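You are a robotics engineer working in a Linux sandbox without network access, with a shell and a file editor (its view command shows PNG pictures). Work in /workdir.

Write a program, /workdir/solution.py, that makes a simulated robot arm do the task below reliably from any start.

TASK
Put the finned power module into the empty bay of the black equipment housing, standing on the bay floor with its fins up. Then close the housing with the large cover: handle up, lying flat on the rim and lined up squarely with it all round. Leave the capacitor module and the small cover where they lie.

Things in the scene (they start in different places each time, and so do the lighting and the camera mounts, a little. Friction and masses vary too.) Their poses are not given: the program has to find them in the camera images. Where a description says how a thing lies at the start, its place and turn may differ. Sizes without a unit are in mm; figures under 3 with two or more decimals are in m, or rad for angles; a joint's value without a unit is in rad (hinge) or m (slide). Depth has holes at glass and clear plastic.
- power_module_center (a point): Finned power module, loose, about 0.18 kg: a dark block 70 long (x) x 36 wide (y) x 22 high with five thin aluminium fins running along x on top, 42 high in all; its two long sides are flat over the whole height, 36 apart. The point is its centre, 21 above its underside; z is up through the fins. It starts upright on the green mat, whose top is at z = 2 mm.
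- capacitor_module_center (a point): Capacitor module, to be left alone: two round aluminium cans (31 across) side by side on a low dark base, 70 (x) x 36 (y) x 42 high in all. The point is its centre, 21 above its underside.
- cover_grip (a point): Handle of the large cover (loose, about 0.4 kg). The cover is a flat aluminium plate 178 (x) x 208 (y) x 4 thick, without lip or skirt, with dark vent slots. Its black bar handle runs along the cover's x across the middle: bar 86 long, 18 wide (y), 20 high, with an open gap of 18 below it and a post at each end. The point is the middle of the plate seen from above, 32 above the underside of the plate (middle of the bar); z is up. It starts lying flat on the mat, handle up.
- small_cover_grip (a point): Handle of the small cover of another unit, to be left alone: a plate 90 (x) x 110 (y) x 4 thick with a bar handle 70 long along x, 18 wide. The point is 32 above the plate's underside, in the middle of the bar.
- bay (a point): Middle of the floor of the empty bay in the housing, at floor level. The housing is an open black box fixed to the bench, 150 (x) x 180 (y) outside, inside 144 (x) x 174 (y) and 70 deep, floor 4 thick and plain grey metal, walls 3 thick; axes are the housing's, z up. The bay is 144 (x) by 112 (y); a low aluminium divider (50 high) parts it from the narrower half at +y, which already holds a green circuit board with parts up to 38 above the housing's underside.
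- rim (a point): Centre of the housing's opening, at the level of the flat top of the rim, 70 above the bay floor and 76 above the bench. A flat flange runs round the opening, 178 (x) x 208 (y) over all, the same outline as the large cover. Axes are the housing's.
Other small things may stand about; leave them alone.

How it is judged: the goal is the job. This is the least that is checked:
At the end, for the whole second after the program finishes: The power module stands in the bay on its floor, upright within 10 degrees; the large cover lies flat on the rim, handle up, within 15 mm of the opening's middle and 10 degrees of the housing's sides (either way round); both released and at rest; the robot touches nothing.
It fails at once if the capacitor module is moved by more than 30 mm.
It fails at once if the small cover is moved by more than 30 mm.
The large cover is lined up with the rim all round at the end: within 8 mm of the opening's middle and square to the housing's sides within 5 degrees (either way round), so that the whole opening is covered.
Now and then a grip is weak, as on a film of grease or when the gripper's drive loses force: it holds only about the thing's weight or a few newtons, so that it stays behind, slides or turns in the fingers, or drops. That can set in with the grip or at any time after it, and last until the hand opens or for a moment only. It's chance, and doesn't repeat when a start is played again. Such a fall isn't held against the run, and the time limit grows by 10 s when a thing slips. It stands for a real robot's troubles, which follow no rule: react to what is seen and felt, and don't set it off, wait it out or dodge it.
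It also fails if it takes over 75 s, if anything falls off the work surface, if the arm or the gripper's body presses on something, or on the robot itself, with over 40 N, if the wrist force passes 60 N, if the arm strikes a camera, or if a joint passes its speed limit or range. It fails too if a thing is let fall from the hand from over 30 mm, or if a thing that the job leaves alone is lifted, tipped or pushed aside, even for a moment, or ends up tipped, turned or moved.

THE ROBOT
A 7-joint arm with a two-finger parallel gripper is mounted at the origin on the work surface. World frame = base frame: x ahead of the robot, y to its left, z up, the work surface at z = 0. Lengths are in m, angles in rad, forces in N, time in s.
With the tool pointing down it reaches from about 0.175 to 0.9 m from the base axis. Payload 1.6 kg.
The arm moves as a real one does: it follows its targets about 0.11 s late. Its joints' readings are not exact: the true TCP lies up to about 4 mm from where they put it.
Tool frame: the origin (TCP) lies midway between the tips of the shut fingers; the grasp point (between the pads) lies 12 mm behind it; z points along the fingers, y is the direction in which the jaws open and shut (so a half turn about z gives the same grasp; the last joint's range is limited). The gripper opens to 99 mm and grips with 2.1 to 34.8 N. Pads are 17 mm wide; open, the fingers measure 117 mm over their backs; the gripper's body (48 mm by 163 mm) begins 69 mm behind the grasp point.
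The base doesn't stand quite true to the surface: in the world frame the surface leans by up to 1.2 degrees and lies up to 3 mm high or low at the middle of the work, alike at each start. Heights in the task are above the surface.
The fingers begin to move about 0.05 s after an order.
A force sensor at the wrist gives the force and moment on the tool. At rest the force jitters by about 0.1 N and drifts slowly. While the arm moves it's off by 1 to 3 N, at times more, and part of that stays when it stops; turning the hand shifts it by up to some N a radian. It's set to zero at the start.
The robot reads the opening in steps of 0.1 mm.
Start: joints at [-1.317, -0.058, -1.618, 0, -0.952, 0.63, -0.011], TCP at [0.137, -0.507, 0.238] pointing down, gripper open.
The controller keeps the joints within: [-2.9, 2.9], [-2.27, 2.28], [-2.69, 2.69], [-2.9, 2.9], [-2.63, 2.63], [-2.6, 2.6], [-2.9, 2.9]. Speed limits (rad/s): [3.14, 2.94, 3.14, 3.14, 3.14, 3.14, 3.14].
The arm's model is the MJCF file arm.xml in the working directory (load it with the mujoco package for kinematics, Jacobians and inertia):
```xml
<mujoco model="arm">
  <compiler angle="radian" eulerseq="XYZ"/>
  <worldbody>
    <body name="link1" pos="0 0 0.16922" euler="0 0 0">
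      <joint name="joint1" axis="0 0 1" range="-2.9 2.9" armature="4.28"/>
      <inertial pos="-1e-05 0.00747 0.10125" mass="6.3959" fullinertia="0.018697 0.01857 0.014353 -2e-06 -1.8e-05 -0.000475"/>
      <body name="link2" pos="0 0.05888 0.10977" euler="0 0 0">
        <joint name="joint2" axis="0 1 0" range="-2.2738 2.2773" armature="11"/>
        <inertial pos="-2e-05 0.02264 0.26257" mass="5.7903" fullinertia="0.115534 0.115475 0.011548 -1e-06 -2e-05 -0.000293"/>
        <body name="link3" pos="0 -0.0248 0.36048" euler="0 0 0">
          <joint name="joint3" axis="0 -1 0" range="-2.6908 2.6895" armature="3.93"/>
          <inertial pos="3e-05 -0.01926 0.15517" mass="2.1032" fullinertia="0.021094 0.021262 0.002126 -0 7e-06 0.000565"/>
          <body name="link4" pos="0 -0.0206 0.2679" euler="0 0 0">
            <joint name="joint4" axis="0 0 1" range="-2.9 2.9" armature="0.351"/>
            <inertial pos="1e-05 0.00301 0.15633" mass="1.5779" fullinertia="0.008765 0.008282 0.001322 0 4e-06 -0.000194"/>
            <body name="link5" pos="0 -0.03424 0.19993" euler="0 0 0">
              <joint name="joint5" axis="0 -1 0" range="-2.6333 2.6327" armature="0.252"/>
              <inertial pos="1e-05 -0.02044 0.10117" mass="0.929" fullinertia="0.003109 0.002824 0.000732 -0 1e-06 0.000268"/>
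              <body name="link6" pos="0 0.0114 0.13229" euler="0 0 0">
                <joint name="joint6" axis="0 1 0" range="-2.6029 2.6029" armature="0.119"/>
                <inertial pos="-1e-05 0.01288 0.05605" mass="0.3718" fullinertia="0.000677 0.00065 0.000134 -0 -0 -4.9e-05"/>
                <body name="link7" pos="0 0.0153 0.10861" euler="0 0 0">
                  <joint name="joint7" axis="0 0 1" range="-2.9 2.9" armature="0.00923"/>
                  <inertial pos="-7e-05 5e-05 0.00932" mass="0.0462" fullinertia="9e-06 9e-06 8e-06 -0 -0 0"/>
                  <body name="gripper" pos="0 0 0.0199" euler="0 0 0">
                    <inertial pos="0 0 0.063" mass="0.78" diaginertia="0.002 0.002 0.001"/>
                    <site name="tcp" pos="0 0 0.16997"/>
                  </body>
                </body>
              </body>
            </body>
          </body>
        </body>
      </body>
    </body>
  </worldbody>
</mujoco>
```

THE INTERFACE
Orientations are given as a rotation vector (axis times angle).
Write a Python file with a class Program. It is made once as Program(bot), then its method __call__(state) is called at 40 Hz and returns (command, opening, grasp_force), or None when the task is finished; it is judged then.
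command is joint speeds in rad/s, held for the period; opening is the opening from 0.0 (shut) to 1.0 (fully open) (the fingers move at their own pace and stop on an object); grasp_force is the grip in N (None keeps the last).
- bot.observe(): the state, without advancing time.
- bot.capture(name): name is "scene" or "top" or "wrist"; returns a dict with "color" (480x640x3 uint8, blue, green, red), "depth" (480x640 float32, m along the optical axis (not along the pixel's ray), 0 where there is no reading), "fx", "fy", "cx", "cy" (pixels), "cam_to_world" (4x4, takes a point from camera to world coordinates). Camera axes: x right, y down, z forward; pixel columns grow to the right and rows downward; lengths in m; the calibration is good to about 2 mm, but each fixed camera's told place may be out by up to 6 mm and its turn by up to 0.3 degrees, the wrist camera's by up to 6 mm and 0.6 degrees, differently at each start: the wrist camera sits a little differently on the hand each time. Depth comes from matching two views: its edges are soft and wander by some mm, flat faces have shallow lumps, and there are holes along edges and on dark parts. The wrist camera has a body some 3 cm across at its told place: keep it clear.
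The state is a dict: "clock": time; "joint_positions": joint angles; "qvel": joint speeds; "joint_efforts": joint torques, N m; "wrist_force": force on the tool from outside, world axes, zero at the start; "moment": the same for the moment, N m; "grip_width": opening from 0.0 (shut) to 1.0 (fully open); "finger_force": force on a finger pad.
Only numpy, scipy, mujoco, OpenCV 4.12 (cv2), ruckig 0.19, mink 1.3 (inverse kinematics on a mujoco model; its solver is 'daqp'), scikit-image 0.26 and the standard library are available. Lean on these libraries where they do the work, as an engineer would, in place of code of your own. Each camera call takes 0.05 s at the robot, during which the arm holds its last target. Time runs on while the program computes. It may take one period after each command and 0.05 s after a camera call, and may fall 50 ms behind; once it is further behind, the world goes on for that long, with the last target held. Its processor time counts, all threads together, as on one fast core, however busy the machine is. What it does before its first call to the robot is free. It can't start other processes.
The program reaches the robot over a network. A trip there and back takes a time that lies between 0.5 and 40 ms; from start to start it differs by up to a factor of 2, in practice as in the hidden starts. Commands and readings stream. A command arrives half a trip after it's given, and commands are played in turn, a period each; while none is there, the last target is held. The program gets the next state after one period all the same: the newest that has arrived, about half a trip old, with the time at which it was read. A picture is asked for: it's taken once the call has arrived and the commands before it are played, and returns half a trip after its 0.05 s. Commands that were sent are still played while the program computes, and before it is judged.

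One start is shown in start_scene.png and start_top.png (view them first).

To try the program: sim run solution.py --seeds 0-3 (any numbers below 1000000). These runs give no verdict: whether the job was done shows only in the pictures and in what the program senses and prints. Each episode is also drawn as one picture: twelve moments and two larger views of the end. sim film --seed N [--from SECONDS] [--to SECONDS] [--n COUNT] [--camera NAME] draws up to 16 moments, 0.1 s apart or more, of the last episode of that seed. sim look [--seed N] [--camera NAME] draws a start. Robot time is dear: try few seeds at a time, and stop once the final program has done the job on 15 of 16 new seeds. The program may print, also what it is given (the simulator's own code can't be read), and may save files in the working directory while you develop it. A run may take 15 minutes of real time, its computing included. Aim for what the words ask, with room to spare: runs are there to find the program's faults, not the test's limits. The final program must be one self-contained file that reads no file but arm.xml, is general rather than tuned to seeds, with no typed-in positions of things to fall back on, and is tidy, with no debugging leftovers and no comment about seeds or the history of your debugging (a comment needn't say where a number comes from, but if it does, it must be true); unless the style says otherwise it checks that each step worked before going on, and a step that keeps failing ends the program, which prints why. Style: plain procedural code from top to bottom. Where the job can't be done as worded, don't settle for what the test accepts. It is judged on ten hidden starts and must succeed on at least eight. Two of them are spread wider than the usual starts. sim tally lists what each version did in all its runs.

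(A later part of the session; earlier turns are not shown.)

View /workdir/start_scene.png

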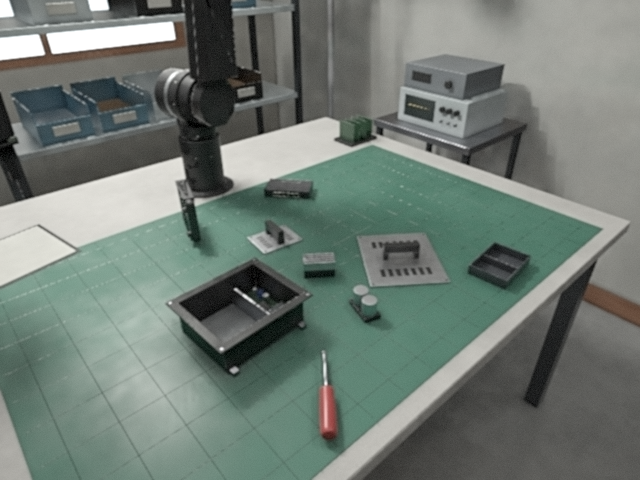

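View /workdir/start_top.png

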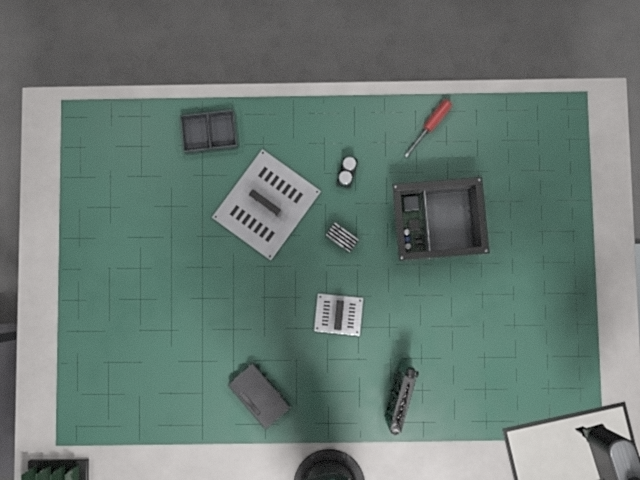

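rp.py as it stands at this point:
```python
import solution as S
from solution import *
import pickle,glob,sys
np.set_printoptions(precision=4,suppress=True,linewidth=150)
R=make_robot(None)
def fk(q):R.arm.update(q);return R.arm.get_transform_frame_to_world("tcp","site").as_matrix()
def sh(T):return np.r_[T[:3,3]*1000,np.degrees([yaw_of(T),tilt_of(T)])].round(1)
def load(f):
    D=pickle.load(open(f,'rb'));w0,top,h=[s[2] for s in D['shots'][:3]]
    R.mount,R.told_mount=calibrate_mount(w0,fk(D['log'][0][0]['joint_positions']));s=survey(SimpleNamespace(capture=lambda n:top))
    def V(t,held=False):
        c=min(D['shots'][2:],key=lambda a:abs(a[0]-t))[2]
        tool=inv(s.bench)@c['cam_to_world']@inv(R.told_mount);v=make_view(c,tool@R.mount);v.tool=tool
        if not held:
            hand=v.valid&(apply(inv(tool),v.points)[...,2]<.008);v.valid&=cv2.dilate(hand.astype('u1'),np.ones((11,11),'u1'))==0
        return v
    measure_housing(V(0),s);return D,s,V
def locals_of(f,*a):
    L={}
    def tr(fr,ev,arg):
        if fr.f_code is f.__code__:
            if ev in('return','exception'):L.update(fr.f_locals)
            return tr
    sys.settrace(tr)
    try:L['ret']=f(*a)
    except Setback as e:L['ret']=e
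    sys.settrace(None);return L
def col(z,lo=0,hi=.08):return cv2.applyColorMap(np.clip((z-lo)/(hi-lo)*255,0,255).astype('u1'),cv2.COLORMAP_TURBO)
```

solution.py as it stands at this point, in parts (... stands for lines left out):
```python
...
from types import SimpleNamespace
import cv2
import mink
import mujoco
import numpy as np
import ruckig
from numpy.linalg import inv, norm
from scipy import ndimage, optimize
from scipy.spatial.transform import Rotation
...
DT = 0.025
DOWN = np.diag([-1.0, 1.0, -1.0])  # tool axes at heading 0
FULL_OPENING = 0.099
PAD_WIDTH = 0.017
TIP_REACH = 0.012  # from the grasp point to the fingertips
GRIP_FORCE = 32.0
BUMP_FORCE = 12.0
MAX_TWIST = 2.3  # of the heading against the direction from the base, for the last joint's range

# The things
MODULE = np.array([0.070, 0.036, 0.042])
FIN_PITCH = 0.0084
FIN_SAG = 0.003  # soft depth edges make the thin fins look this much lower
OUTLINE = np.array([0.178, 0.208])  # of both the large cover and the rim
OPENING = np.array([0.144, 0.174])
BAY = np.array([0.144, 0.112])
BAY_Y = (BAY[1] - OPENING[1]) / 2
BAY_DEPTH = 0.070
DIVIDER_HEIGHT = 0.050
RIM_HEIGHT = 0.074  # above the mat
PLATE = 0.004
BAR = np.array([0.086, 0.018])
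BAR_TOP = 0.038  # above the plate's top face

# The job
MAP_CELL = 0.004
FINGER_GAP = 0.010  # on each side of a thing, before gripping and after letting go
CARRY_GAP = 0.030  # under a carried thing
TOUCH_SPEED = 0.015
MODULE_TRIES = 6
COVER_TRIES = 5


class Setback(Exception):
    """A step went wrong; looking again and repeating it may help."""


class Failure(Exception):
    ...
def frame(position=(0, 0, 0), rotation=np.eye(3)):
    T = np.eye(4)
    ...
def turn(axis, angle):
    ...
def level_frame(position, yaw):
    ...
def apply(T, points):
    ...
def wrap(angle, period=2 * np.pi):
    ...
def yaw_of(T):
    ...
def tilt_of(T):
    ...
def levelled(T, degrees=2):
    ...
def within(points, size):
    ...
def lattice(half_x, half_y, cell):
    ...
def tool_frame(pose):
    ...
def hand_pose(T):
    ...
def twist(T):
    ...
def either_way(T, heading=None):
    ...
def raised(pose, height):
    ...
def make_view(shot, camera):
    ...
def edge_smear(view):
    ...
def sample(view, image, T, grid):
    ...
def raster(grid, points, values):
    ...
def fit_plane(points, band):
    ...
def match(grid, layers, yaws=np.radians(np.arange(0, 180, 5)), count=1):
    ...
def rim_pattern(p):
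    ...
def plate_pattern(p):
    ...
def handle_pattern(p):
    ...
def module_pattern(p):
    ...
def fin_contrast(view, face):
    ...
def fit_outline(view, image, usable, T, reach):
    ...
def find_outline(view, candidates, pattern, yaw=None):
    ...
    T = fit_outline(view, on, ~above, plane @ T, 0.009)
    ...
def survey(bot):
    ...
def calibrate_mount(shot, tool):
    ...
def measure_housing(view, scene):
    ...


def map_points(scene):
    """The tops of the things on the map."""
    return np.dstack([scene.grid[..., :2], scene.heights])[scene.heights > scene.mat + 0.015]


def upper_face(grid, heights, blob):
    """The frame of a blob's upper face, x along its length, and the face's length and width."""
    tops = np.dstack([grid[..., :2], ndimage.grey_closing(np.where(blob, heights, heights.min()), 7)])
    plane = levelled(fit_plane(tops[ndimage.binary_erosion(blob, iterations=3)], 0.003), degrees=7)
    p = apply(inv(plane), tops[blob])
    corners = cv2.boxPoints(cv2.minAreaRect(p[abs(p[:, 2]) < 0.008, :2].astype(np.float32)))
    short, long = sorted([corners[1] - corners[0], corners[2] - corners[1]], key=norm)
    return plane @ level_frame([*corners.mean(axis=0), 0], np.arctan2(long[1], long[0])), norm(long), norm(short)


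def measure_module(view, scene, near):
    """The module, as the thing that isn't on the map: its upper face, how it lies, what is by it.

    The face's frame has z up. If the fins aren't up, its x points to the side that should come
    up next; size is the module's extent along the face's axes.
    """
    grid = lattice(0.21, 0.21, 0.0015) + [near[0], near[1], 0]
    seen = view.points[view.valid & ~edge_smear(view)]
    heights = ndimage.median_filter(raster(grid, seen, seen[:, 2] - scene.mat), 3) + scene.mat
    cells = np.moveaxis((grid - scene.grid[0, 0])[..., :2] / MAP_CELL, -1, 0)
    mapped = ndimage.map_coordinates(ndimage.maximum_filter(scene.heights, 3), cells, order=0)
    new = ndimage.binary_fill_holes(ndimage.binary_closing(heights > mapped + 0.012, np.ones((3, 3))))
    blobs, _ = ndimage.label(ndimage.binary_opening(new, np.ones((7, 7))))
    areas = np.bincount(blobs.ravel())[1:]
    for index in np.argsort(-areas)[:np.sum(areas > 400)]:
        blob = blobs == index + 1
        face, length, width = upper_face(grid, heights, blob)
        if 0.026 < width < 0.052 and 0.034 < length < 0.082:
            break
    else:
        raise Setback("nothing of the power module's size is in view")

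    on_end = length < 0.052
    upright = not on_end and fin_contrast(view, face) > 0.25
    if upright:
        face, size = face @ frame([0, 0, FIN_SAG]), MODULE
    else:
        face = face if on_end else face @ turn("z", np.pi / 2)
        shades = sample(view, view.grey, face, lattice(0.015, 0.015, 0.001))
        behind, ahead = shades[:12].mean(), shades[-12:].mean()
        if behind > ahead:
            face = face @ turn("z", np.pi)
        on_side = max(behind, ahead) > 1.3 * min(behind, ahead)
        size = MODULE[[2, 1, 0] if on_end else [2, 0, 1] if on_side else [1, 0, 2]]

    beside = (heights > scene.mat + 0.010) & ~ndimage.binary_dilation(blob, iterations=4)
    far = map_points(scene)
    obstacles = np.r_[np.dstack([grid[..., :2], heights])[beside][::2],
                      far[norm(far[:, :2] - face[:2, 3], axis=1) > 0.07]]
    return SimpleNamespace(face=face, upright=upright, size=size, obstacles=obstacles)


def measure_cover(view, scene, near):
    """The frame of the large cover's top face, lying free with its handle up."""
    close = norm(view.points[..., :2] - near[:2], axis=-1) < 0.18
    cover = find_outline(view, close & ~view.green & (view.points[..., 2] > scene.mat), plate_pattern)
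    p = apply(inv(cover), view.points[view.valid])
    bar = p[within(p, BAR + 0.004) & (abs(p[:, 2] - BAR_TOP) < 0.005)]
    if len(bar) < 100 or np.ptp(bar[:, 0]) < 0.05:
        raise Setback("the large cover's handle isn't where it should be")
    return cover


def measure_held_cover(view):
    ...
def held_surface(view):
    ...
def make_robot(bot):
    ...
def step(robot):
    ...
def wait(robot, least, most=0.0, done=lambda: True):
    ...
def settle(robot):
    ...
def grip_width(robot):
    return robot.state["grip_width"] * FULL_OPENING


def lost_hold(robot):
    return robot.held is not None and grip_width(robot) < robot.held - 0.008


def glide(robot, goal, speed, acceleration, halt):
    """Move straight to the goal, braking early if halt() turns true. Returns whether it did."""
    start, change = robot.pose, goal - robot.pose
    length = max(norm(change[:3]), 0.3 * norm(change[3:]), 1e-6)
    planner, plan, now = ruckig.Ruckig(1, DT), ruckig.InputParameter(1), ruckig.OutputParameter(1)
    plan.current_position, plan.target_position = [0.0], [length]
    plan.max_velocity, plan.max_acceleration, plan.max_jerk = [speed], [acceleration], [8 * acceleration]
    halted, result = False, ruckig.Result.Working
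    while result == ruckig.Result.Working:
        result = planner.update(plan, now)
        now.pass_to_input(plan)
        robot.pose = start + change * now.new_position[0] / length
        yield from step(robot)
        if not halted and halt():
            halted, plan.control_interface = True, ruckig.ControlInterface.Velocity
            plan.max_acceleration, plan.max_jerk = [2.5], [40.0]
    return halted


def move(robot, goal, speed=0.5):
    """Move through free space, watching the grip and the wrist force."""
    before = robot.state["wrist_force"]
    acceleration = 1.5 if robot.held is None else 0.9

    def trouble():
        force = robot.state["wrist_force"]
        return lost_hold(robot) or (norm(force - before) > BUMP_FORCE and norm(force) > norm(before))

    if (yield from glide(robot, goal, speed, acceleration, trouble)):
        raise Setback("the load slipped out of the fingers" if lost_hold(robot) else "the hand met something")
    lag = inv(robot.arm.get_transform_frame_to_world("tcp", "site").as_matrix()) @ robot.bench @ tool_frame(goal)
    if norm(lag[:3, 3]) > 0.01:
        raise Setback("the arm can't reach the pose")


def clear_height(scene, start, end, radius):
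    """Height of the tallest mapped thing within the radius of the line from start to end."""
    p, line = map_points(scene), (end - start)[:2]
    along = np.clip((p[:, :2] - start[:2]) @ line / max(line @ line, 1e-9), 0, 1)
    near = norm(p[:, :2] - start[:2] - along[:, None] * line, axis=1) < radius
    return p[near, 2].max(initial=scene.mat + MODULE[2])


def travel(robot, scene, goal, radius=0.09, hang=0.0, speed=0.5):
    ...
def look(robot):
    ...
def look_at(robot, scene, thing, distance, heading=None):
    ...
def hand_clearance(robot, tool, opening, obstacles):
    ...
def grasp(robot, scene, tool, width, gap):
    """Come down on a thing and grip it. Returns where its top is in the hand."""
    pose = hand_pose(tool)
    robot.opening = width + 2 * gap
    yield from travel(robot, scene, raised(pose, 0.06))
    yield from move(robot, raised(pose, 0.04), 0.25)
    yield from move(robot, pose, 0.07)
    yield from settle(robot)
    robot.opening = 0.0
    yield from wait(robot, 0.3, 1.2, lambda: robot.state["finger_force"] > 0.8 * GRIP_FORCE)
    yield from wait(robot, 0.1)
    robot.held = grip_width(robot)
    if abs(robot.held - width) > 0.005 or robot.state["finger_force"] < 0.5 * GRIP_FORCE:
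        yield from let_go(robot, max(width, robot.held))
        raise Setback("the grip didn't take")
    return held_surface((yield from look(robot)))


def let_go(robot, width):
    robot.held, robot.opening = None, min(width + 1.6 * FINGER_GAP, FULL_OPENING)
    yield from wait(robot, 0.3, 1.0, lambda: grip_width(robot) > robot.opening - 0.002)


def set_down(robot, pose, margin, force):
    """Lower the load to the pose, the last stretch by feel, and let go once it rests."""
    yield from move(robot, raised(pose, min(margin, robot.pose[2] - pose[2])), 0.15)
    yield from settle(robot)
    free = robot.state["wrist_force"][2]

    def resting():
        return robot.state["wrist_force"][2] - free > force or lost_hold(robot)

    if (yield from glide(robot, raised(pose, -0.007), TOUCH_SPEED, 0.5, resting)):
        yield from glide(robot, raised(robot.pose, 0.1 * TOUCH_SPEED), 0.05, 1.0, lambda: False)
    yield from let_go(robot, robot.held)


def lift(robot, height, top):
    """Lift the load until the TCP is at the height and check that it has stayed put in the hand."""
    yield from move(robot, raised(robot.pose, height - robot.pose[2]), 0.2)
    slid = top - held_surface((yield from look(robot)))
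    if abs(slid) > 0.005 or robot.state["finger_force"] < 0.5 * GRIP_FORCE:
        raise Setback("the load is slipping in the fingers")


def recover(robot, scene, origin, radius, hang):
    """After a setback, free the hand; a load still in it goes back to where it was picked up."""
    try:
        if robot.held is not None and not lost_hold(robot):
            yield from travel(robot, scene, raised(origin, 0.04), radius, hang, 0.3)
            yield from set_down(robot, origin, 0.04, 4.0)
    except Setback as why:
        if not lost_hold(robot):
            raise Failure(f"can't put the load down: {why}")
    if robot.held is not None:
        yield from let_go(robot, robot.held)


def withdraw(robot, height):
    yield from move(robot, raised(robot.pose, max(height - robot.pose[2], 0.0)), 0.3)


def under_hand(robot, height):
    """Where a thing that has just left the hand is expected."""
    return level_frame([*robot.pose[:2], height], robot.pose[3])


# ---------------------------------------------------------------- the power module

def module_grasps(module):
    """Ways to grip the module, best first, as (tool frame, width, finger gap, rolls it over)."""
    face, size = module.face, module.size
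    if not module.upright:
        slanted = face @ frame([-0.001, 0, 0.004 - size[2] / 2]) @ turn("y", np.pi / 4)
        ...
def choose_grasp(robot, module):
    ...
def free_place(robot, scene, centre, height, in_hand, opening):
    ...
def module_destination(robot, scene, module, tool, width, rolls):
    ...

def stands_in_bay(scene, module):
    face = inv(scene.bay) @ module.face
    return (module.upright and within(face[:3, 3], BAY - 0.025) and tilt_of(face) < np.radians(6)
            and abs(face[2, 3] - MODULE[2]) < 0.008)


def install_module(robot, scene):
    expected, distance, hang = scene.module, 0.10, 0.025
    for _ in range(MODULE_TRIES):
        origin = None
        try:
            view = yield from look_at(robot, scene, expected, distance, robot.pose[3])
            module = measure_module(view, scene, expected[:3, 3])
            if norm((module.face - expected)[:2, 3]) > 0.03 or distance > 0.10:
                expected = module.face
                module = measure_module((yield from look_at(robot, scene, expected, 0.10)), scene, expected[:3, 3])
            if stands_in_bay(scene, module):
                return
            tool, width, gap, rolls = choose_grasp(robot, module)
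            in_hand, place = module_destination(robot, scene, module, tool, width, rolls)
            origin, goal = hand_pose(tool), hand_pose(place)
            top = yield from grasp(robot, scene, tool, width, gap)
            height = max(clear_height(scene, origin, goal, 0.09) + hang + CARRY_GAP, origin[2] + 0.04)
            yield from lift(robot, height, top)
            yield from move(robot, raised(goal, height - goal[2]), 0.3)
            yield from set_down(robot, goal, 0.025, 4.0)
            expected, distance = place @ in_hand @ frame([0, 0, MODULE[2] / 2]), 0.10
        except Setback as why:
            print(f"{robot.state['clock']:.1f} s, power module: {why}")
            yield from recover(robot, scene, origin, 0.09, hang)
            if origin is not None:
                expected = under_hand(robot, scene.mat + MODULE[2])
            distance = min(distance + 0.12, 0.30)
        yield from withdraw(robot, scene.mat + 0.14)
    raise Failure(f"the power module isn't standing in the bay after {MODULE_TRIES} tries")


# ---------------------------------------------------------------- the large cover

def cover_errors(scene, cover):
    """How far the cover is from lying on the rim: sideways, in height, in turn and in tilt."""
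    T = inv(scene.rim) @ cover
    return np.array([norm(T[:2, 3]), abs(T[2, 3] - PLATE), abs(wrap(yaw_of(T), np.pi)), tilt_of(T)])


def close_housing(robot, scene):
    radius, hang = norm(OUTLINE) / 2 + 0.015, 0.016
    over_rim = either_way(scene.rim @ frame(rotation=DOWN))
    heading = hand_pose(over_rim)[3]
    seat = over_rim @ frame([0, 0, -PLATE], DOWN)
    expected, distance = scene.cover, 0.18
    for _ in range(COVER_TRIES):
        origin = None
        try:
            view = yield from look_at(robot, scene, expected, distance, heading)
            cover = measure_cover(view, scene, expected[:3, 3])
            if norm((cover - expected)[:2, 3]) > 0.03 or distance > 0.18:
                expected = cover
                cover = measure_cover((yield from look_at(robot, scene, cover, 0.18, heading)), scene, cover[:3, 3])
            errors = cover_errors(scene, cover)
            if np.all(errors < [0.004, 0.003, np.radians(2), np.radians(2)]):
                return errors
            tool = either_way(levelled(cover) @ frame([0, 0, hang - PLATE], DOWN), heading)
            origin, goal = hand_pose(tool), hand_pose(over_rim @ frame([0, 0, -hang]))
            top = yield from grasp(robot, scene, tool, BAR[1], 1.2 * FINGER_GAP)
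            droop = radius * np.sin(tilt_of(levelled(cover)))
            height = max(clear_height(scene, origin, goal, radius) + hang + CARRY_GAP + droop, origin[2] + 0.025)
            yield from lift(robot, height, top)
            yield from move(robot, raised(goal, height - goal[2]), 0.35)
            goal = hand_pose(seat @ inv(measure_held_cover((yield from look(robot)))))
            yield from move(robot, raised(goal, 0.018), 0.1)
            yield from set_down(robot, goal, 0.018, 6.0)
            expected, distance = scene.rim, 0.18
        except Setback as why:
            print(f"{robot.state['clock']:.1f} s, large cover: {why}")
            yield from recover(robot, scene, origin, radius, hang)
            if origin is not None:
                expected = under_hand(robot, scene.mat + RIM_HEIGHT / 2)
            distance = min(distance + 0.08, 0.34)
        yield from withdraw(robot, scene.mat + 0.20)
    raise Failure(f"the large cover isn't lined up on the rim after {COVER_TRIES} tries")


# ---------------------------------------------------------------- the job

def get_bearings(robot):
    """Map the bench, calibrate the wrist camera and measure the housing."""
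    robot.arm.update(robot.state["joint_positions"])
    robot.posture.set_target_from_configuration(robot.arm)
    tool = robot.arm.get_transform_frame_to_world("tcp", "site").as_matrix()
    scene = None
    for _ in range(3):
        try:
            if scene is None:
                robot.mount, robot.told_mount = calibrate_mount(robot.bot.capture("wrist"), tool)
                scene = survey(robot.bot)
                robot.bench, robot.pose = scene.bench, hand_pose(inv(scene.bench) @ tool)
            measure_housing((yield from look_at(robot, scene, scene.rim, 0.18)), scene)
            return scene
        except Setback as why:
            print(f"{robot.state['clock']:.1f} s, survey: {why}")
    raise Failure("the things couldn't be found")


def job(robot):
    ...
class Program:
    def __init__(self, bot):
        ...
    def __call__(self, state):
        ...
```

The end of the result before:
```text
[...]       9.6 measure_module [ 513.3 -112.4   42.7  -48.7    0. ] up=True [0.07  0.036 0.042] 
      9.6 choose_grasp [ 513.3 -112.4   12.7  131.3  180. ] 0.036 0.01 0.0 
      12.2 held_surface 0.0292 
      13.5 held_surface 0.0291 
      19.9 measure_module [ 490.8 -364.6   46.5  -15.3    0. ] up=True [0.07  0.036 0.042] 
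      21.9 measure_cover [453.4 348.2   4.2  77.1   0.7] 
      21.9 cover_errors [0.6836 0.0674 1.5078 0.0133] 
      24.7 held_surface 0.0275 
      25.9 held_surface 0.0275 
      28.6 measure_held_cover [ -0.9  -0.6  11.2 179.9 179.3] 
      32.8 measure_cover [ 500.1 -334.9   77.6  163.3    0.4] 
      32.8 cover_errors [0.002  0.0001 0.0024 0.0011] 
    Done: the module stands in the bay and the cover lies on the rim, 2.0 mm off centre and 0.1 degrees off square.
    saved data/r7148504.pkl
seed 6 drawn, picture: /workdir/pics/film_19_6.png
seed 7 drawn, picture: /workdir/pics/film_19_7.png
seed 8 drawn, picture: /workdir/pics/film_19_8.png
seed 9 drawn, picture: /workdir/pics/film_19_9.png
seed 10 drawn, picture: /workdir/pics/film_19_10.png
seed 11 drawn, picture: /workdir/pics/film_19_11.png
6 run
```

```bash
cd /workdir; python pl.py data/r7131926.pkl 22 46; cp a.png a1.png; cp b.png b1.png; python pl.py data/r7148504.pkl 5 10; cp a.png a2.png; python pl.py data/r7097199.pkl 14 20; cp a.png a3.png; python pl.py data/r7146905.pkl 5 14; python -c "
import cv2,numpy as np
cv2.imwrite('a.png',np.vstack([cv2.imread(f)[:600] for f in('a2.png','a3.png','a.png')]))"
```

View /workdir/a1.png

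View /workdir/b1.png

View /workdir/a.png

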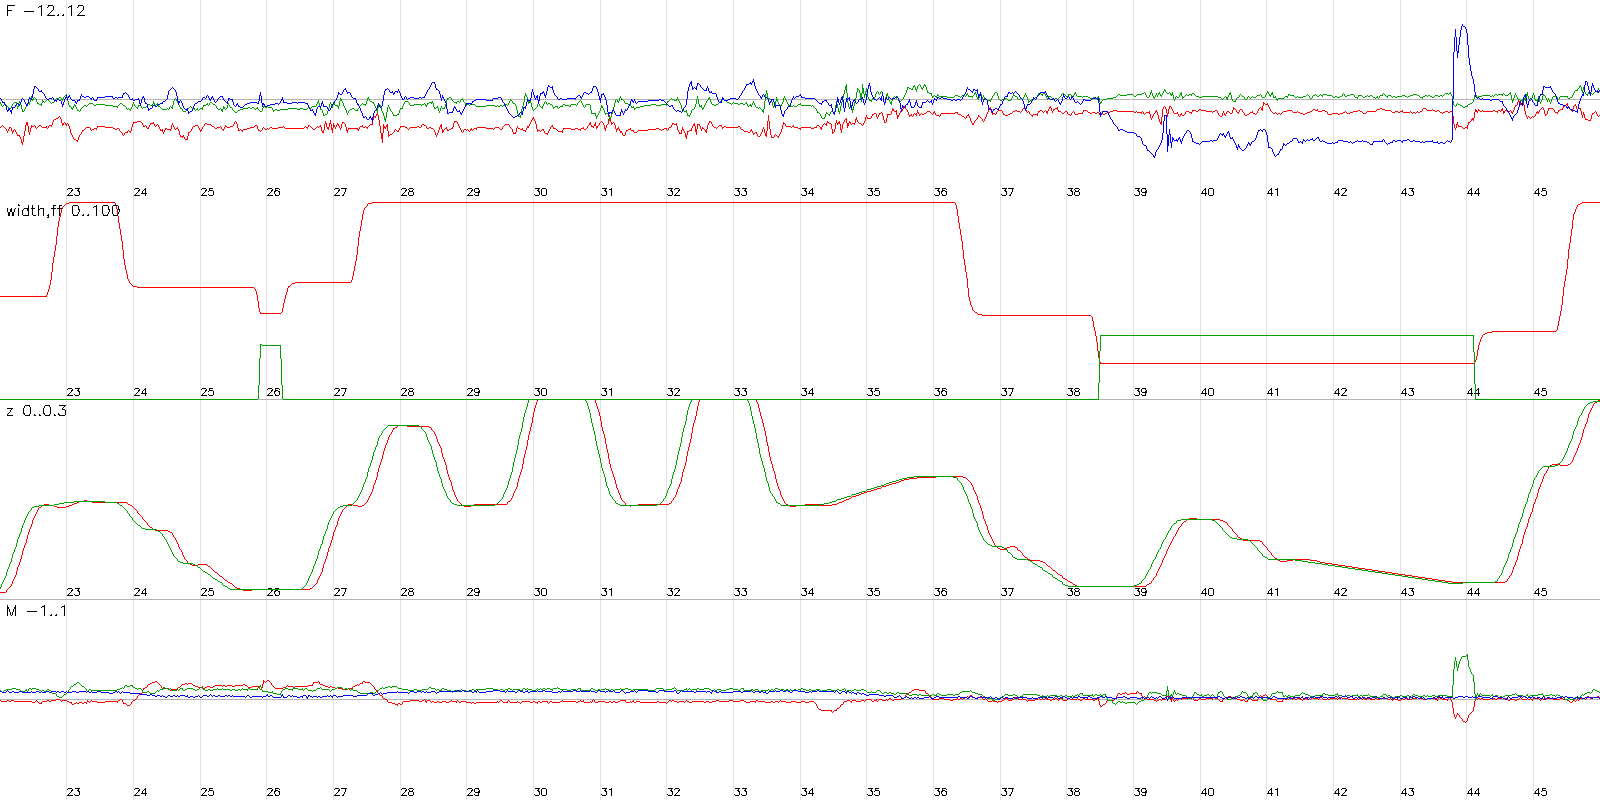

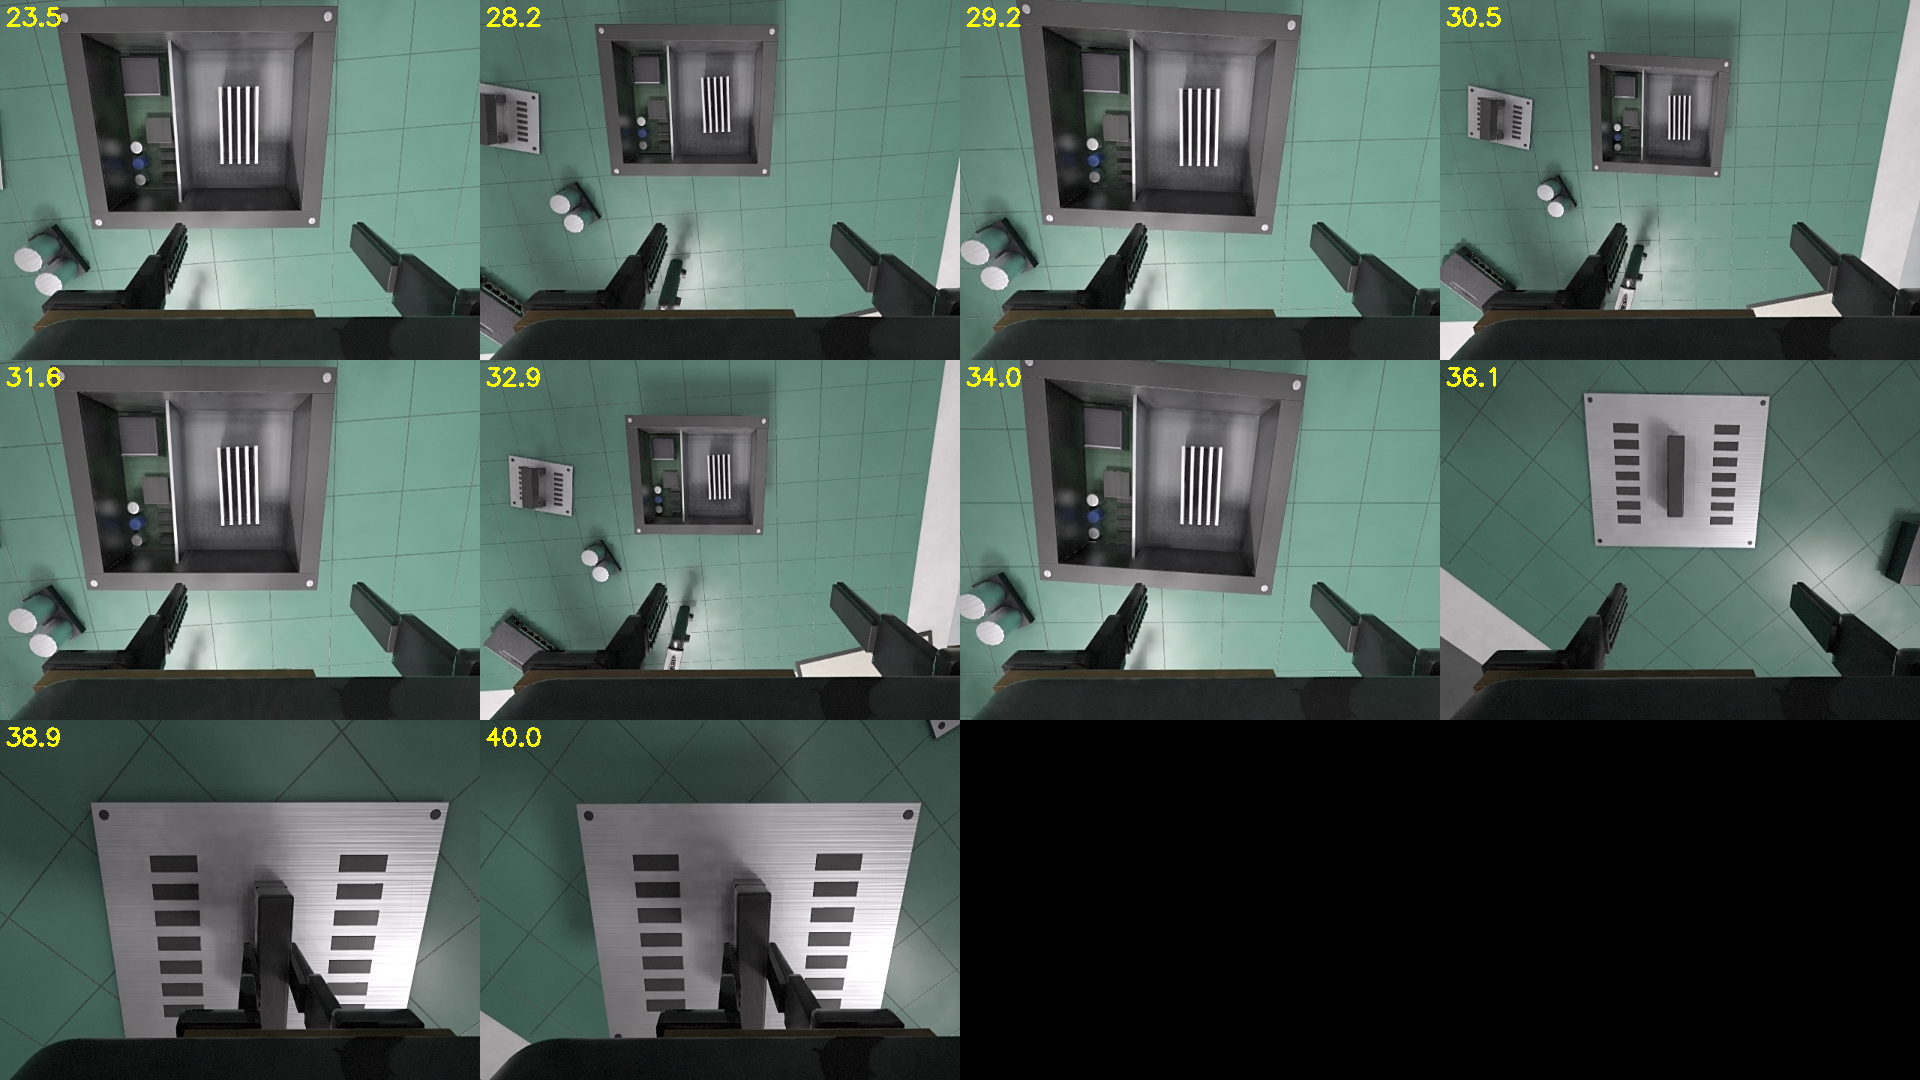

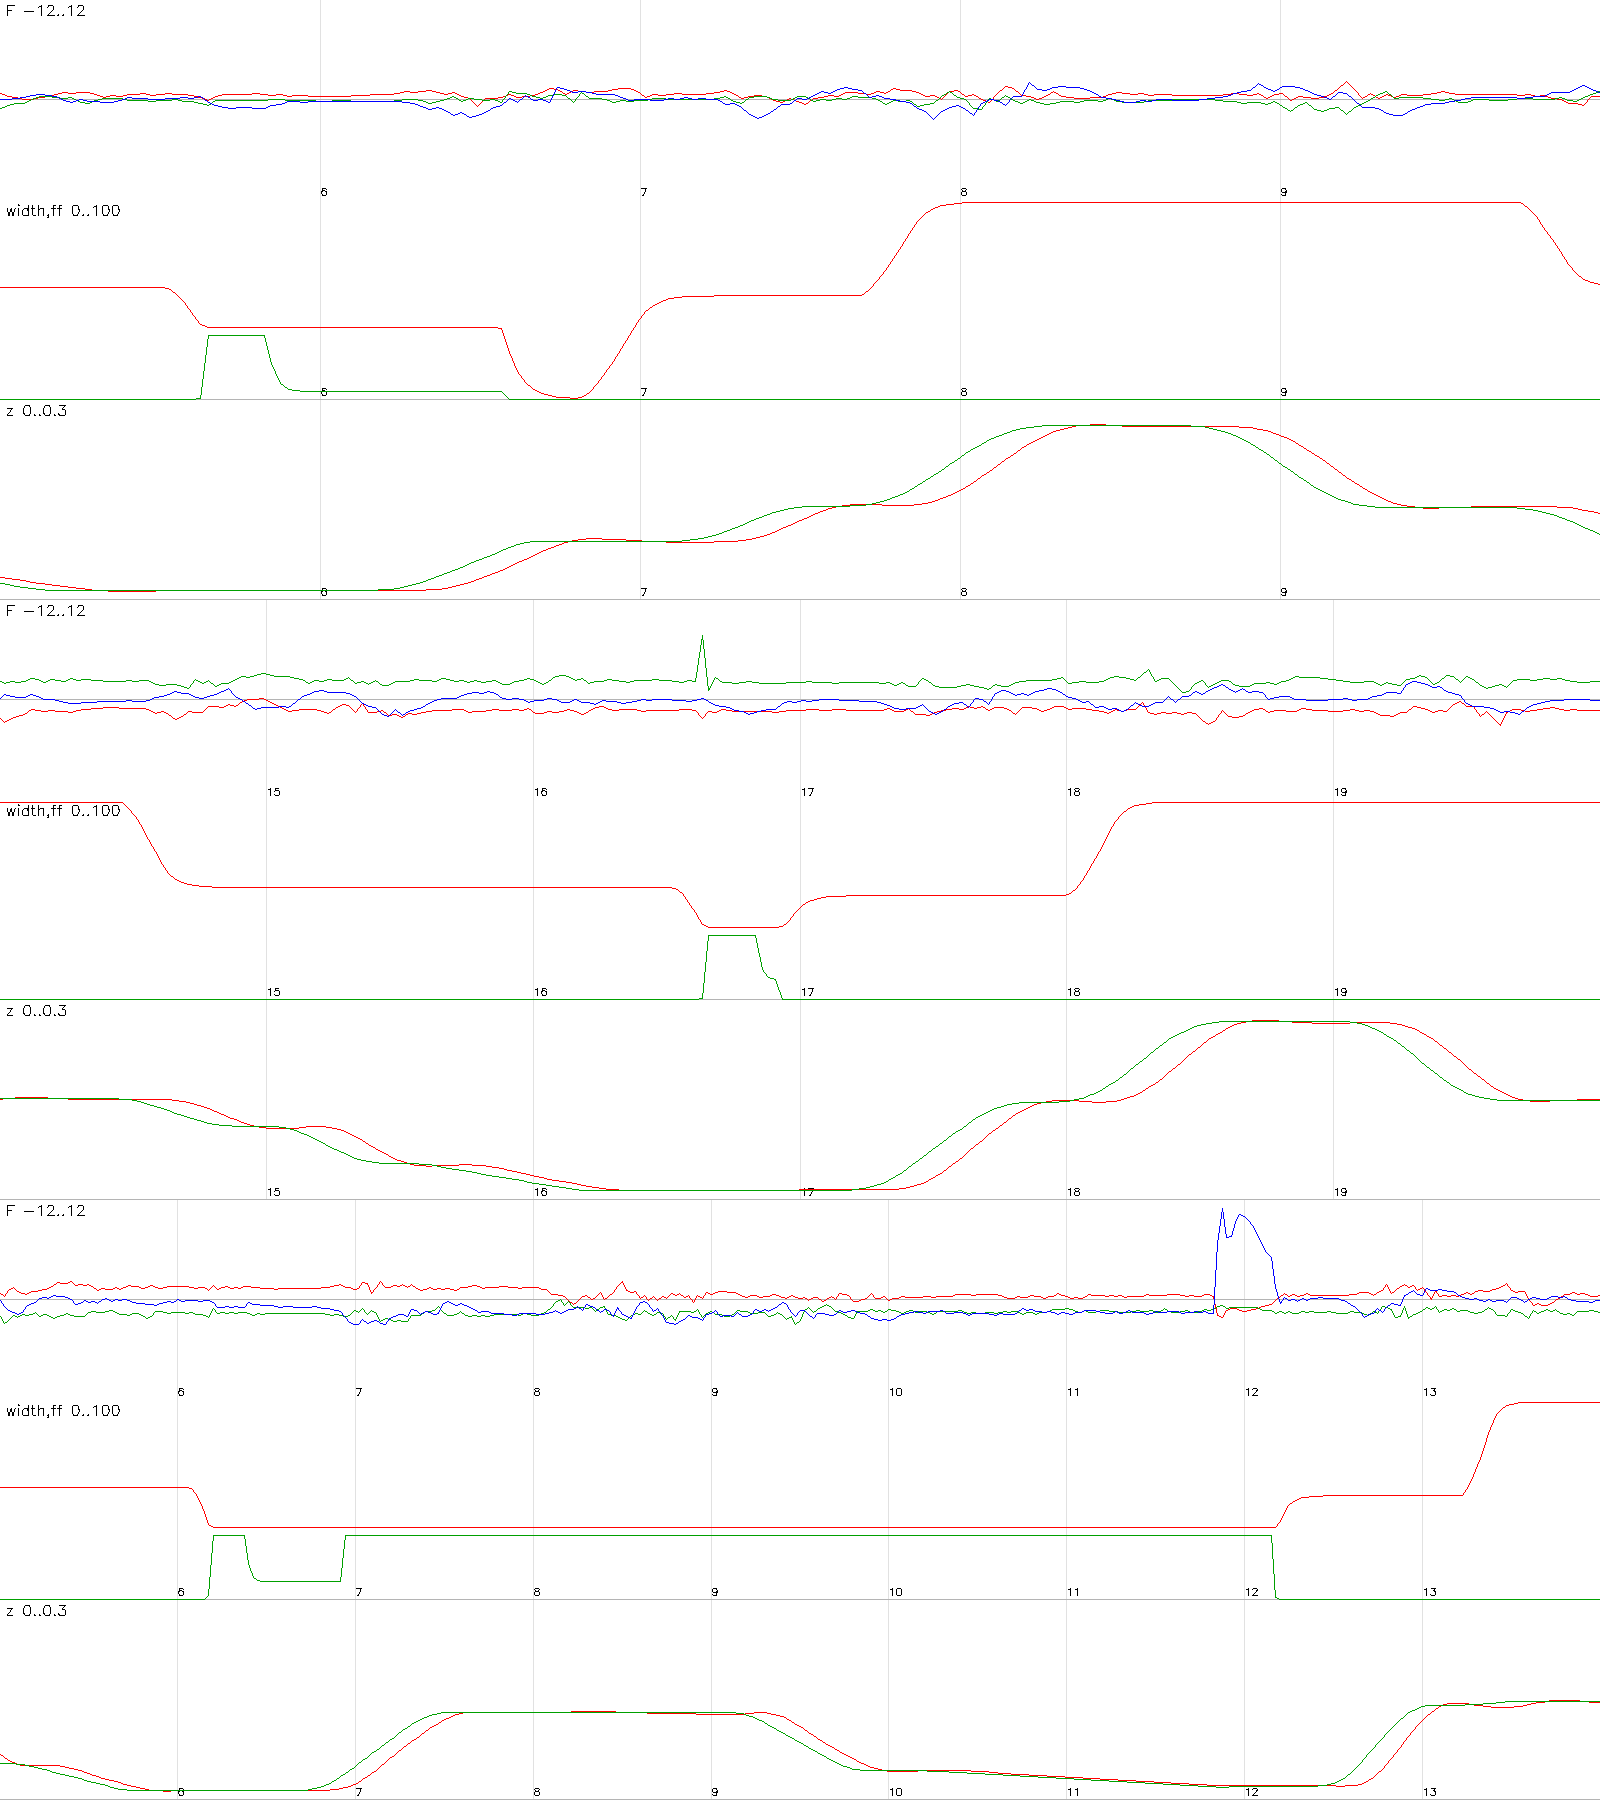

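```bash
cd /workdir; cat > t6.py <<'E'
from rp import *
out=[]
for f in sorted(glob.glob('data/r*.pkl')):
    D,s,V=load(f);lg=D['log'];tt=np.array([l[0]['clock'] for l in lg])
    for t,n,c in D['shots'][3:]:
        if lg[np.argmin(abs(tt-t))][3] is not None: continue
        v=V(t);near=apply(v.tool,np.array([-.055,0,0]))
        if norm(near[:2]-s.module[:2,3])<.04: base=s.mat
        elif norm(near[:2]-s.bay[:2,3])<.02: base=s.bay[2,3]
        else: continue
        L=locals_of(measure_module,v,s,near)
        if isinstance(L['ret'],Exception):print('ERR');continue
        out.append((v,L['grid'],L['blob'],base,s.mat))
pickle.dump(out,open('data/mods.pk','wb'));print(len(out))
E
python t6.py; cat > t7.py <<'E'
from rp import *
def lsq(p):
    A=np.c_[p[:,:2]-p[:,:2].mean(0),np.ones(len(p))];c=np.linalg.lstsq(A,p[:,2],rcond=None)[0];return np.degrees(np.arctan(norm(c[:2]))),c[2]
for v,grid,blob,base,mat in pickle.load(open('data/mods.pk','rb')):
    seen=v.points[v.valid];H=raster(grid,seen,seen[:,2]-mat)+mat;r=[]
    for h,k in((ndimage.median_filter(H,3),7),(H,7),(H,9)):
        tops=np.dstack([grid[...,:2],ndimage.grey_closing(np.where(blob,h,mat),k)])
        T=fit_plane(tops[ndimage.binary_erosion(blob,iterations=3)],.004);r+=[np.degrees(tilt_of(T)),1000*(T[2,3]-base)]
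    p=apply(inv(levelled(T,90)),tops[blob]);rc=cv2.minAreaRect(p[abs(p[:,2])<.008,:2].astype('f4')*1000)
    print(np.round([1000*(v.tool[2,3]-base)]+r+sorted(rc[1]),1))
E
python t7.py
```

```text
ERR
ERR
ERR
ERR
ERR
ERR
ERR
ERR
26
[142.1   2.2  37.5   1.   40.9   1.   41.   38.2  71.3]
[139.9   1.4  35.9   1.4  39.8   1.4  39.9  38.7  71. ]
[143.    2.8  37.3   2.   39.5   1.9  39.7  37.1  71.1]
[140.2   0.1  36.2   0.6  39.6   1.   39.8  37.5  70.8]
[261.1   1.9  34.1   2.2  36.7   1.   37.4  38.5  69.7]
[138.5   4.2  36.    2.4  39.7   2.   39.8  37.8  71. ]
[141.8   5.   37.5   2.5  40.6   1.9  40.9  37.8  70.9]
[140.    0.9  36.2   0.3  40.1   0.3  40.1  38.   70.7]
[142.7   0.6  36.7   1.2  40.1   0.9  40.2  38.4  71.2]
[140.    1.1  36.2   1.   39.9   0.6  40.   38.1  72.3]
[141.9   1.4  37.7   1.2  40.1   1.1  40.3  38.5  71.1]
[139.8   1.6  37.1   1.4  40.3   1.5  40.3  39.   71.2]
[142.8   1.5  38.    1.4  41.    1.3  41.2  37.8  72.5]
[140.5   4.5  36.    0.3  39.4   0.5  39.5  38.   71.4]
[140.5   1.   36.    1.3  39.8   1.4  39.8  37.4  70.6]
[138.7   3.9  35.3   1.3  39.1   1.2  39.3  37.9  72.1]
[336.3   2.5  33.6   5.   35.4   2.7  36.   36.   69.8]
[336.    1.6  33.3   1.9  35.4   0.8  35.8  37.4  69.8]
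[137.4   4.4  36.    1.4  39.7   1.3  39.8  37.5  72. ]
[141.6   0.7  36.1   1.1  39.1   0.9  39.3  37.   71.3]
[139.9   3.3  36.8   1.5  40.1   1.5  40.2  37.6  71.8]
[139.9   1.5  36.3   0.7  39.9   0.8  40.   38.9  72. ]
[142.3   0.3  37.9   1.   40.6   0.8  40.8  38.4  71.5]
[259.8   0.9  34.8   1.3  36.7   0.6  37.8  36.6  70. ]
[139.4   1.5  37.7   1.1  40.5   1.3  40.6  37.8  71.7]
[140.4   2.4  36.6   1.1  40.2   1.2  40.3  38.2  71.4]
```

```bash
cd /workdir; python - <<'E'
s=open('solution.py').read()
def rep(a,b):
    global s
    assert s.count(a)==1,a
    s=s.replace(a,b)
rep("FIN_SAG = 0.003","FIN_SAG = 0.002")
rep("MODULE_TRIES = 6\nCOVER_TRIES = 5","MODULE_TRIES = 9\nCOVER_TRIES = 7")
rep("iterations=3)], 0.003), degrees=7)","iterations=3)], 0.004), degrees=6)")
rep('''    seen = view.points[view.valid & ~edge_smear(view)]
    heights = ndimage.median_filter(raster(grid, seen, seen[:, 2] - scene.mat), 3) + scene.mat
''','''    seen, sharp = view.points[view.valid], view.points[view.valid & ~edge_smear(view)]
    detail = raster(grid, seen, seen[:, 2] - scene.mat) + scene.mat
    heights = ndimage.median_filter(raster(grid, sharp, sharp[:, 2] - scene.mat), 3) + scene.mat
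''')
rep("upper_face(grid, heights, blob)\n        if","upper_face(grid, detail, blob)\n        if")
rep('''    close = norm(view.points[..., :2] - near[:2], axis=-1) < 0.18
    cover = find_outline(view, close & ~view.green & (view.points[..., 2] > scene.mat), plate_pattern)
''','''    distance = norm(view.points[..., :2] - near[:2], axis=-1)
    mat = fit_plane(view.points[view.valid & view.green & (distance < 0.3)], 0.0015)
    above_mat = apply(inv(mat), view.points)[..., 2] > PLATE / 2
    cover = find_outline(view, above_mat & (distance < 0.18), plate_pattern)
''')
rep("def measure_cover(view, scene, near)","def measure_cover(view, near)")
rep('''def glide(''','''def weak_hold(robot):
    return robot.state["finger_force"] < 0.5 * GRIP_FORCE


def glide(''')
rep('''def move(robot, goal, speed=0.5):
    """Move through free space, watching the grip and the wrist force."""''','''def move(robot, goal, speed=0.5, firm=False):
    """Move through free space, watching the wrist force and the grip (if firm, its force too)."""''')
rep('''    def trouble():
        force = robot.state["wrist_force"]
        return lost_hold(robot) or (norm(force - before) > BUMP_FORCE and norm(force) > norm(before))

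    if (yield from glide(robot, goal, speed, acceleration, trouble)):
        raise Setback("the load slipped out of the fingers" if lost_hold(robot) else "the hand met something")
''','''    def trouble():
        force = robot.state["wrist_force"]
        if lost_hold(robot):
            return "the load slipped out of the fingers"
        if firm and weak_hold(robot):
            return "the grip lost its force"
        if norm(force - before) > BUMP_FORCE and norm(force) > norm(before):
            return "the hand met something"
        return None

    why = yield from glide(robot, goal, speed, acceleration, trouble)
    if why:
        raise Setback(why)
''')
rep('''braking early if halt() turns true. Returns whether it did."""''','''braking early if halt() gives a reason, which is returned."""''')
rep("    halted, result = False,","    reason, result = None,")
rep('''        if not halted and halt():
            halted, plan.control_interface = True, ruckig.ControlInterface.Velocity
            plan.max_acceleration, plan.max_jerk = [2.5], [40.0]
    return halted''','''        reason = reason or halt()
        if reason:
            plan.control_interface = ruckig.ControlInterface.Velocity
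            plan.max_acceleration, plan.max_jerk = [2.5], [40.0]
    return reason''')
a=s.index("    robot.opening = 0.0\n");b=s.index("def let_go")
s=s[:a]+'''    for _ in range(2):
        robot.opening = 0.0
        yield from wait(robot, 0.2, 1.0, lambda: not weak_hold(robot))
        robot.held = width
        top = held_surface((yield from look(robot)))
        if abs(grip_width(robot) - width) < 0.005 and not weak_hold(robot):
            return top
        report(robot, "the grip didn't take")
        yield from let_go(robot, width + 2 * gap)
    raise Setback("no firm grip at this place")


'''+s[b:]
rep('''def let_go(robot, width):
    robot.held, robot.opening = None, min(width + 1.6 * FINGER_GAP, FULL_OPENING)''','''def let_go(robot, opening):
    robot.held, robot.opening = None, opening''')
rep('''    yield from let_go(robot, robot.held)


def lift''','''    yield from let_go(robot, robot.held + 1.6 * FINGER_GAP)


def lift''')
rep('''robot.pose[2]), 0.2)
    slid = top - held_surface((yield from look(robot)))
    if abs(slid) > 0.005 or robot.state["finger_force"] < 0.5 * GRIP_FORCE:''','''robot.pose[2]), 0.2, firm=True)
    slid = top - held_surface((yield from look(robot)))
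    if not abs(slid) < 0.004 or weak_hold(robot):''')
a=s.index("def recover(");b=s.index("# ---------------------------------------------------------------- the power module")
s=s[:a]+'''def recover(robot, scene, origin, radius, hang):
    """Free the hand after a setback: a load still in it goes back to where it was picked up."""
    try:
        if robot.held is not None and not lost_hold(robot):
            if norm((robot.pose - origin)[:2]) > 0.002:
                yield from travel(robot, scene, raised(origin, 0.04), radius, hang, 0.3)
            yield from set_down(robot, origin, 0.025, 4.0)
    except Setback as why:
        if not lost_hold(robot):
            raise Failure(f"can't put the load down: {why}") from None
    if robot.held is not None:
        yield from let_go(robot, robot.held + 1.6 * FINGER_GAP)


def withdraw(robot, height):
    """Rise straight up, to at least the height and clear of whatever was in the hand."""
    yield from move(robot, raised(robot.pose, max(height - robot.pose[2], 0.04)), 0.3)


def report(robot, message):
    print(f"{robot.state['clock']:.1f} s: {message}")


'''+s[b:]
a=s.index("def install_module(");b=s.index("# ---------------------------------------------------------------- the large cover")
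s=s[:a]+'''def install_module(robot, scene):
    """Look at the module and move it on, until it is seen standing in the bay."""
    radius, hang, close_up = 0.09, 0.025, 0.10
    expected, distance = scene.module, close_up
    for _ in range(MODULE_TRIES):
        origin = None
        try:
            view = yield from look_at(robot, scene, expected, distance, robot.pose[3])
            module = measure_module(view, scene, expected[:3, 3])
            if distance > close_up or norm((module.face - expected)[:2, 3]) > 0.03:
                expected = module.face
                view = yield from look_at(robot, scene, expected, close_up, robot.pose[3])
                module = measure_module(view, scene, expected[:3, 3])
            if stands_in_bay(scene, module):
                return
            expected, distance = module.face, close_up
            tool, width, gap, rolls = choose_grasp(robot, module)
            in_hand, place = module_destination(robot, scene, module, tool, width, rolls)
            origin, goal = hand_pose(tool), hand_pose(place)
            top = yield from grasp(robot, scene, tool, width, gap)
            height = max(clear_height(scene, origin, goal, radius) + hang + CARRY_GAP, origin[2] + 0.04)
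            yield from lift(robot, height, top)
            yield from move(robot, raised(goal, height - goal[2]), 0.3)
            yield from set_down(robot, goal, 0.025, 4.0)
            expected = place @ in_hand @ frame([0, 0, MODULE[2] / 2])
        except Setback as why:
            report(robot, f"power module: {why}")
            yield from recover(robot, scene, origin, radius, hang)
            if origin is None:
                distance = min(distance + 0.12, 0.32)
            elif norm((robot.pose - origin)[:2]) > 0.01:
                expected, distance = level_frame([*robot.pose[:2], scene.mat + MODULE[2]], robot.pose[3]), 0.22
        if origin is not None:
            yield from withdraw(robot, scene.mat + 0.14)
    raise Failure(f"the power module isn't standing in the bay after {MODULE_TRIES} tries")


'''+s[b:]
a=s.index("def close_housing(");b=s.index("# ---------------------------------------------------------------- the job")
s=s[:a]+'''def close_housing(robot, scene):
    """Look at the cover and lay it on the rim, until it is seen lined up there."""
    radius, hang, close_up = norm(OUTLINE) / 2 + 0.015, 0.016, 0.18
    over_rim = either_way(scene.rim @ frame([0, 0, hang], DOWN))
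    heading = hand_pose(over_rim)[3]
    seat = over_rim @ frame([0, 0, hang - PLATE], DOWN)
    expected, distance = scene.cover, close_up
    for _ in range(COVER_TRIES):
        origin = None
        try:
            view = yield from look_at(robot, scene, expected, distance, heading)
            cover = measure_cover(view, expected[:3, 3])
            if distance > close_up or norm((cover - expected)[:2, 3]) > 0.03:
                expected = cover
                view = yield from look_at(robot, scene, expected, close_up, heading)
                cover = measure_cover(view, expected[:3, 3])
            errors = cover_errors(scene, cover)
            if np.all(errors < [0.004, 0.003, np.radians(2), np.radians(2)]):
                return errors
            expected, distance = levelled(cover), close_up
            tool = either_way(expected @ frame([0, 0, hang - PLATE], DOWN), heading)
            origin, goal = hand_pose(tool), hand_pose(over_rim)
            top = yield from grasp(robot, scene, tool, BAR[1], 1.2 * FINGER_GAP)
            droop = radius * np.sin(tilt_of(expected))
            height = max(clear_height(scene, origin, goal, radius) + hang + CARRY_GAP + droop, origin[2] + 0.025)
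            yield from lift(robot, height, top)
            yield from move(robot, raised(goal, height - goal[2]), 0.35)
            goal = hand_pose(seat @ inv(measure_held_cover((yield from look(robot)))))
            yield from move(robot, raised(goal, 0.018), 0.1)
            yield from set_down(robot, goal, 0.018, 6.0)
            expected = scene.rim
        except Setback as why:
            report(robot, f"large cover: {why}")
            yield from recover(robot, scene, origin, radius, hang)
            if origin is None:
                distance = min(distance + 0.08, 0.34)
            elif norm((robot.pose - origin)[:2]) > 0.01:
                expected, distance = level_frame([*robot.pose[:2], scene.mat + RIM_HEIGHT / 2], robot.pose[3]), 0.26
        if origin is not None:
            yield from withdraw(robot, scene.mat + 0.20)
    raise Failure(f"the large cover isn't lined up on the rim after {COVER_TRIES} tries")


'''+s[b:]
rep('''print(f"{robot.state['clock']:.1f} s, survey: {why}")''','''report(robot, f"survey: {why}")''')
open('solution.py','w').write(s)
E
cat > inj_tail.py <<'E'

# ---- fault injection: open the fingers briefly at a share of the carry
_P2=Program
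class Program(_P2):
    def __init__(s,bot):
        super().__init__(bot);s.done=set();s.n=0;s.p0=None
    def __call__(s,st):
        o=super().__call__(st);r=s.robot
        if o is None: return o
        if r.held is None: s.p0=None
        elif s.p0 is None: s.p0=r.pose.copy()
        else:
            k='m' if r.held>.03 else 'c'
            if k not in s.done and k in INJ and norm((r.pose-s.p0)[:2])>INJ[k]:
                s.done.add(k);s.n=5;s.w=st['grip_width']+.04;print('INJECT',k,st['clock'])
        if s.n>0:
            s.n-=1;return o[0],s.w,o[2]
        return o
E
(cat solution.py dbg_tail.py; echo "INJ=dict(m=.12,c=.25)"; cat inj_tail.py) > inj.py; sim run inj.py --seeds 7-8
```

```text
seed 7: ran (14.75 s, 0.57 s of it while the program computed)
  peaks (forces smoothed over 0.04 s; joint_speed as a share of its limit): {'wrist_N': 2.79, 'joint_speed': 0.67}
  printed:
      2.4 measure_housing  [ 641.9 -205.7   78.4   -9.3    0.5]
      3.9 measure_module [483.2 -74.3  47.2 -66.8   0. ] up=True [0.07  0.036 0.042] 
      3.9 choose_grasp [483.2 -74.3  17.2 113.2 180. ] 0.036 0.01 0.0 
      6.4 held_surface 0.029 
      7.6 held_surface 0.0293 
    INJECT m 8.4333
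    8.9 s: power module: the load slipped out of the fingers
    10.7 s: power module: nothing of the power module's size is in view
    11.6 s: power module: nothing of the power module's size is in view
    11.9 s: power module: nothing of the power module's size is in view
    12.2 s: power module: nothing of the power module's size is in view
    12.5 s: power module: nothing of the power module's size is in view
    12.8 s: power module: nothing of the power module's size is in view
    13.1 s: power module: nothing of the power module's size is in view
    13.4 s: power module: nothing of the power module's size is in view
    Stopped: the power module isn't standing in the bay after 9 tries.
    saved data/r7351912.pkl
seed 8: ran (60.19 s, 0.87 s of it while the program computed)
  peaks (forces smoothed over 0.04 s; joint_speed as a share of its limit): {'wrist_N': 11.12, 'joint_speed': 0.74}
  printed:
      3.0 measure_housing  [571.5 291.4  80.6   9.2   0.4]
      4.6 measure_module [656.7 -95.9  48.7 -70.9   0. ] up=True [0.07  0.036 0.042] 
      4.6 choose_grasp [656.7 -95.9  18.7 109.1 180. ] 0.036 0.01 0.0 
      7.0 held_surface 0.0292 
      8.3 held_surface 0.0291 
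    INJECT m 9.0
    9.5 s: power module: the load slipped out of the fingers
      11.2 measure_module [730.4  47.8  43.3 123.    0. ] up=False [0.042 0.036 0.07 ] 
      12.5 measure_module [734.2  42.3  43.1  32.3   0. ] up=False [0.042 0.07  0.036] 
      12.5 choose_grasp [ 726.2   37.2   20.7 -147.7  135. ] 0.07 0.01 1.0 
      15.8 held_surface 0.0315 
      16.9 held_surface 0.0316 
      25.1 measure_module [699.5  67.3  48.8 -88.3   0. ] up=True [0.07  0.036 0.042] 
      25.1 choose_grasp [699.5  67.3  18.8 -88.3 180. ] 0.036 0.01 0.0 
      28.3 held_surface 0.0292 
      29.5 held_surface 0.0293 
      36.6 measure_module [578.7 259.6  52.4   7.8   0. ] up=True [0.07  0.036 0.042] 
      38.8 measure_cover [ 429.4 -127.5   10.7   81.6    0.3] 
      38.8 cover_errors [0.4417 0.0772 1.2634 0.0053] 
      42.0 held_surface 0.0265 
      43.2 held_surface 0.0264 
    INJECT c 44.1917
    44.7 s: large cover: the load slipped out of the fingers
    46.6 s: large cover: nothing with the outline of the rim or the large cover is in view
      47.5 measure_cover [436.2  58.7  38.8  29.8  11.4] 
      48.8 measure_cover [436.8  58.   35.9  29.6  12.2] 
      48.8 cover_errors [0.2691 0.0506 0.3548 0.2147] 
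      51.4 held_surface 0.0266 
      52.6 held_surface 0.0266 
      54.2 measure_held_cover [  -0.8   -0.3   12.  -179.8  179.9] 
      58.7 measure_cover [571.9 289.7  84.6   9.2   0.4] 
      58.7 cover_errors [0.0017 0.     0.0002 0.0003] 
    Done: the module stands in the bay and the cover lies on the rim, 1.7 mm off centre and 0.0 degrees off square.
    saved data/r7421074.pkl
seed 7 drawn, picture: /workdir/pics/film_21_7.png
seed 8 drawn, picture: /workdir/pics/film_21_8.png
2 run
```

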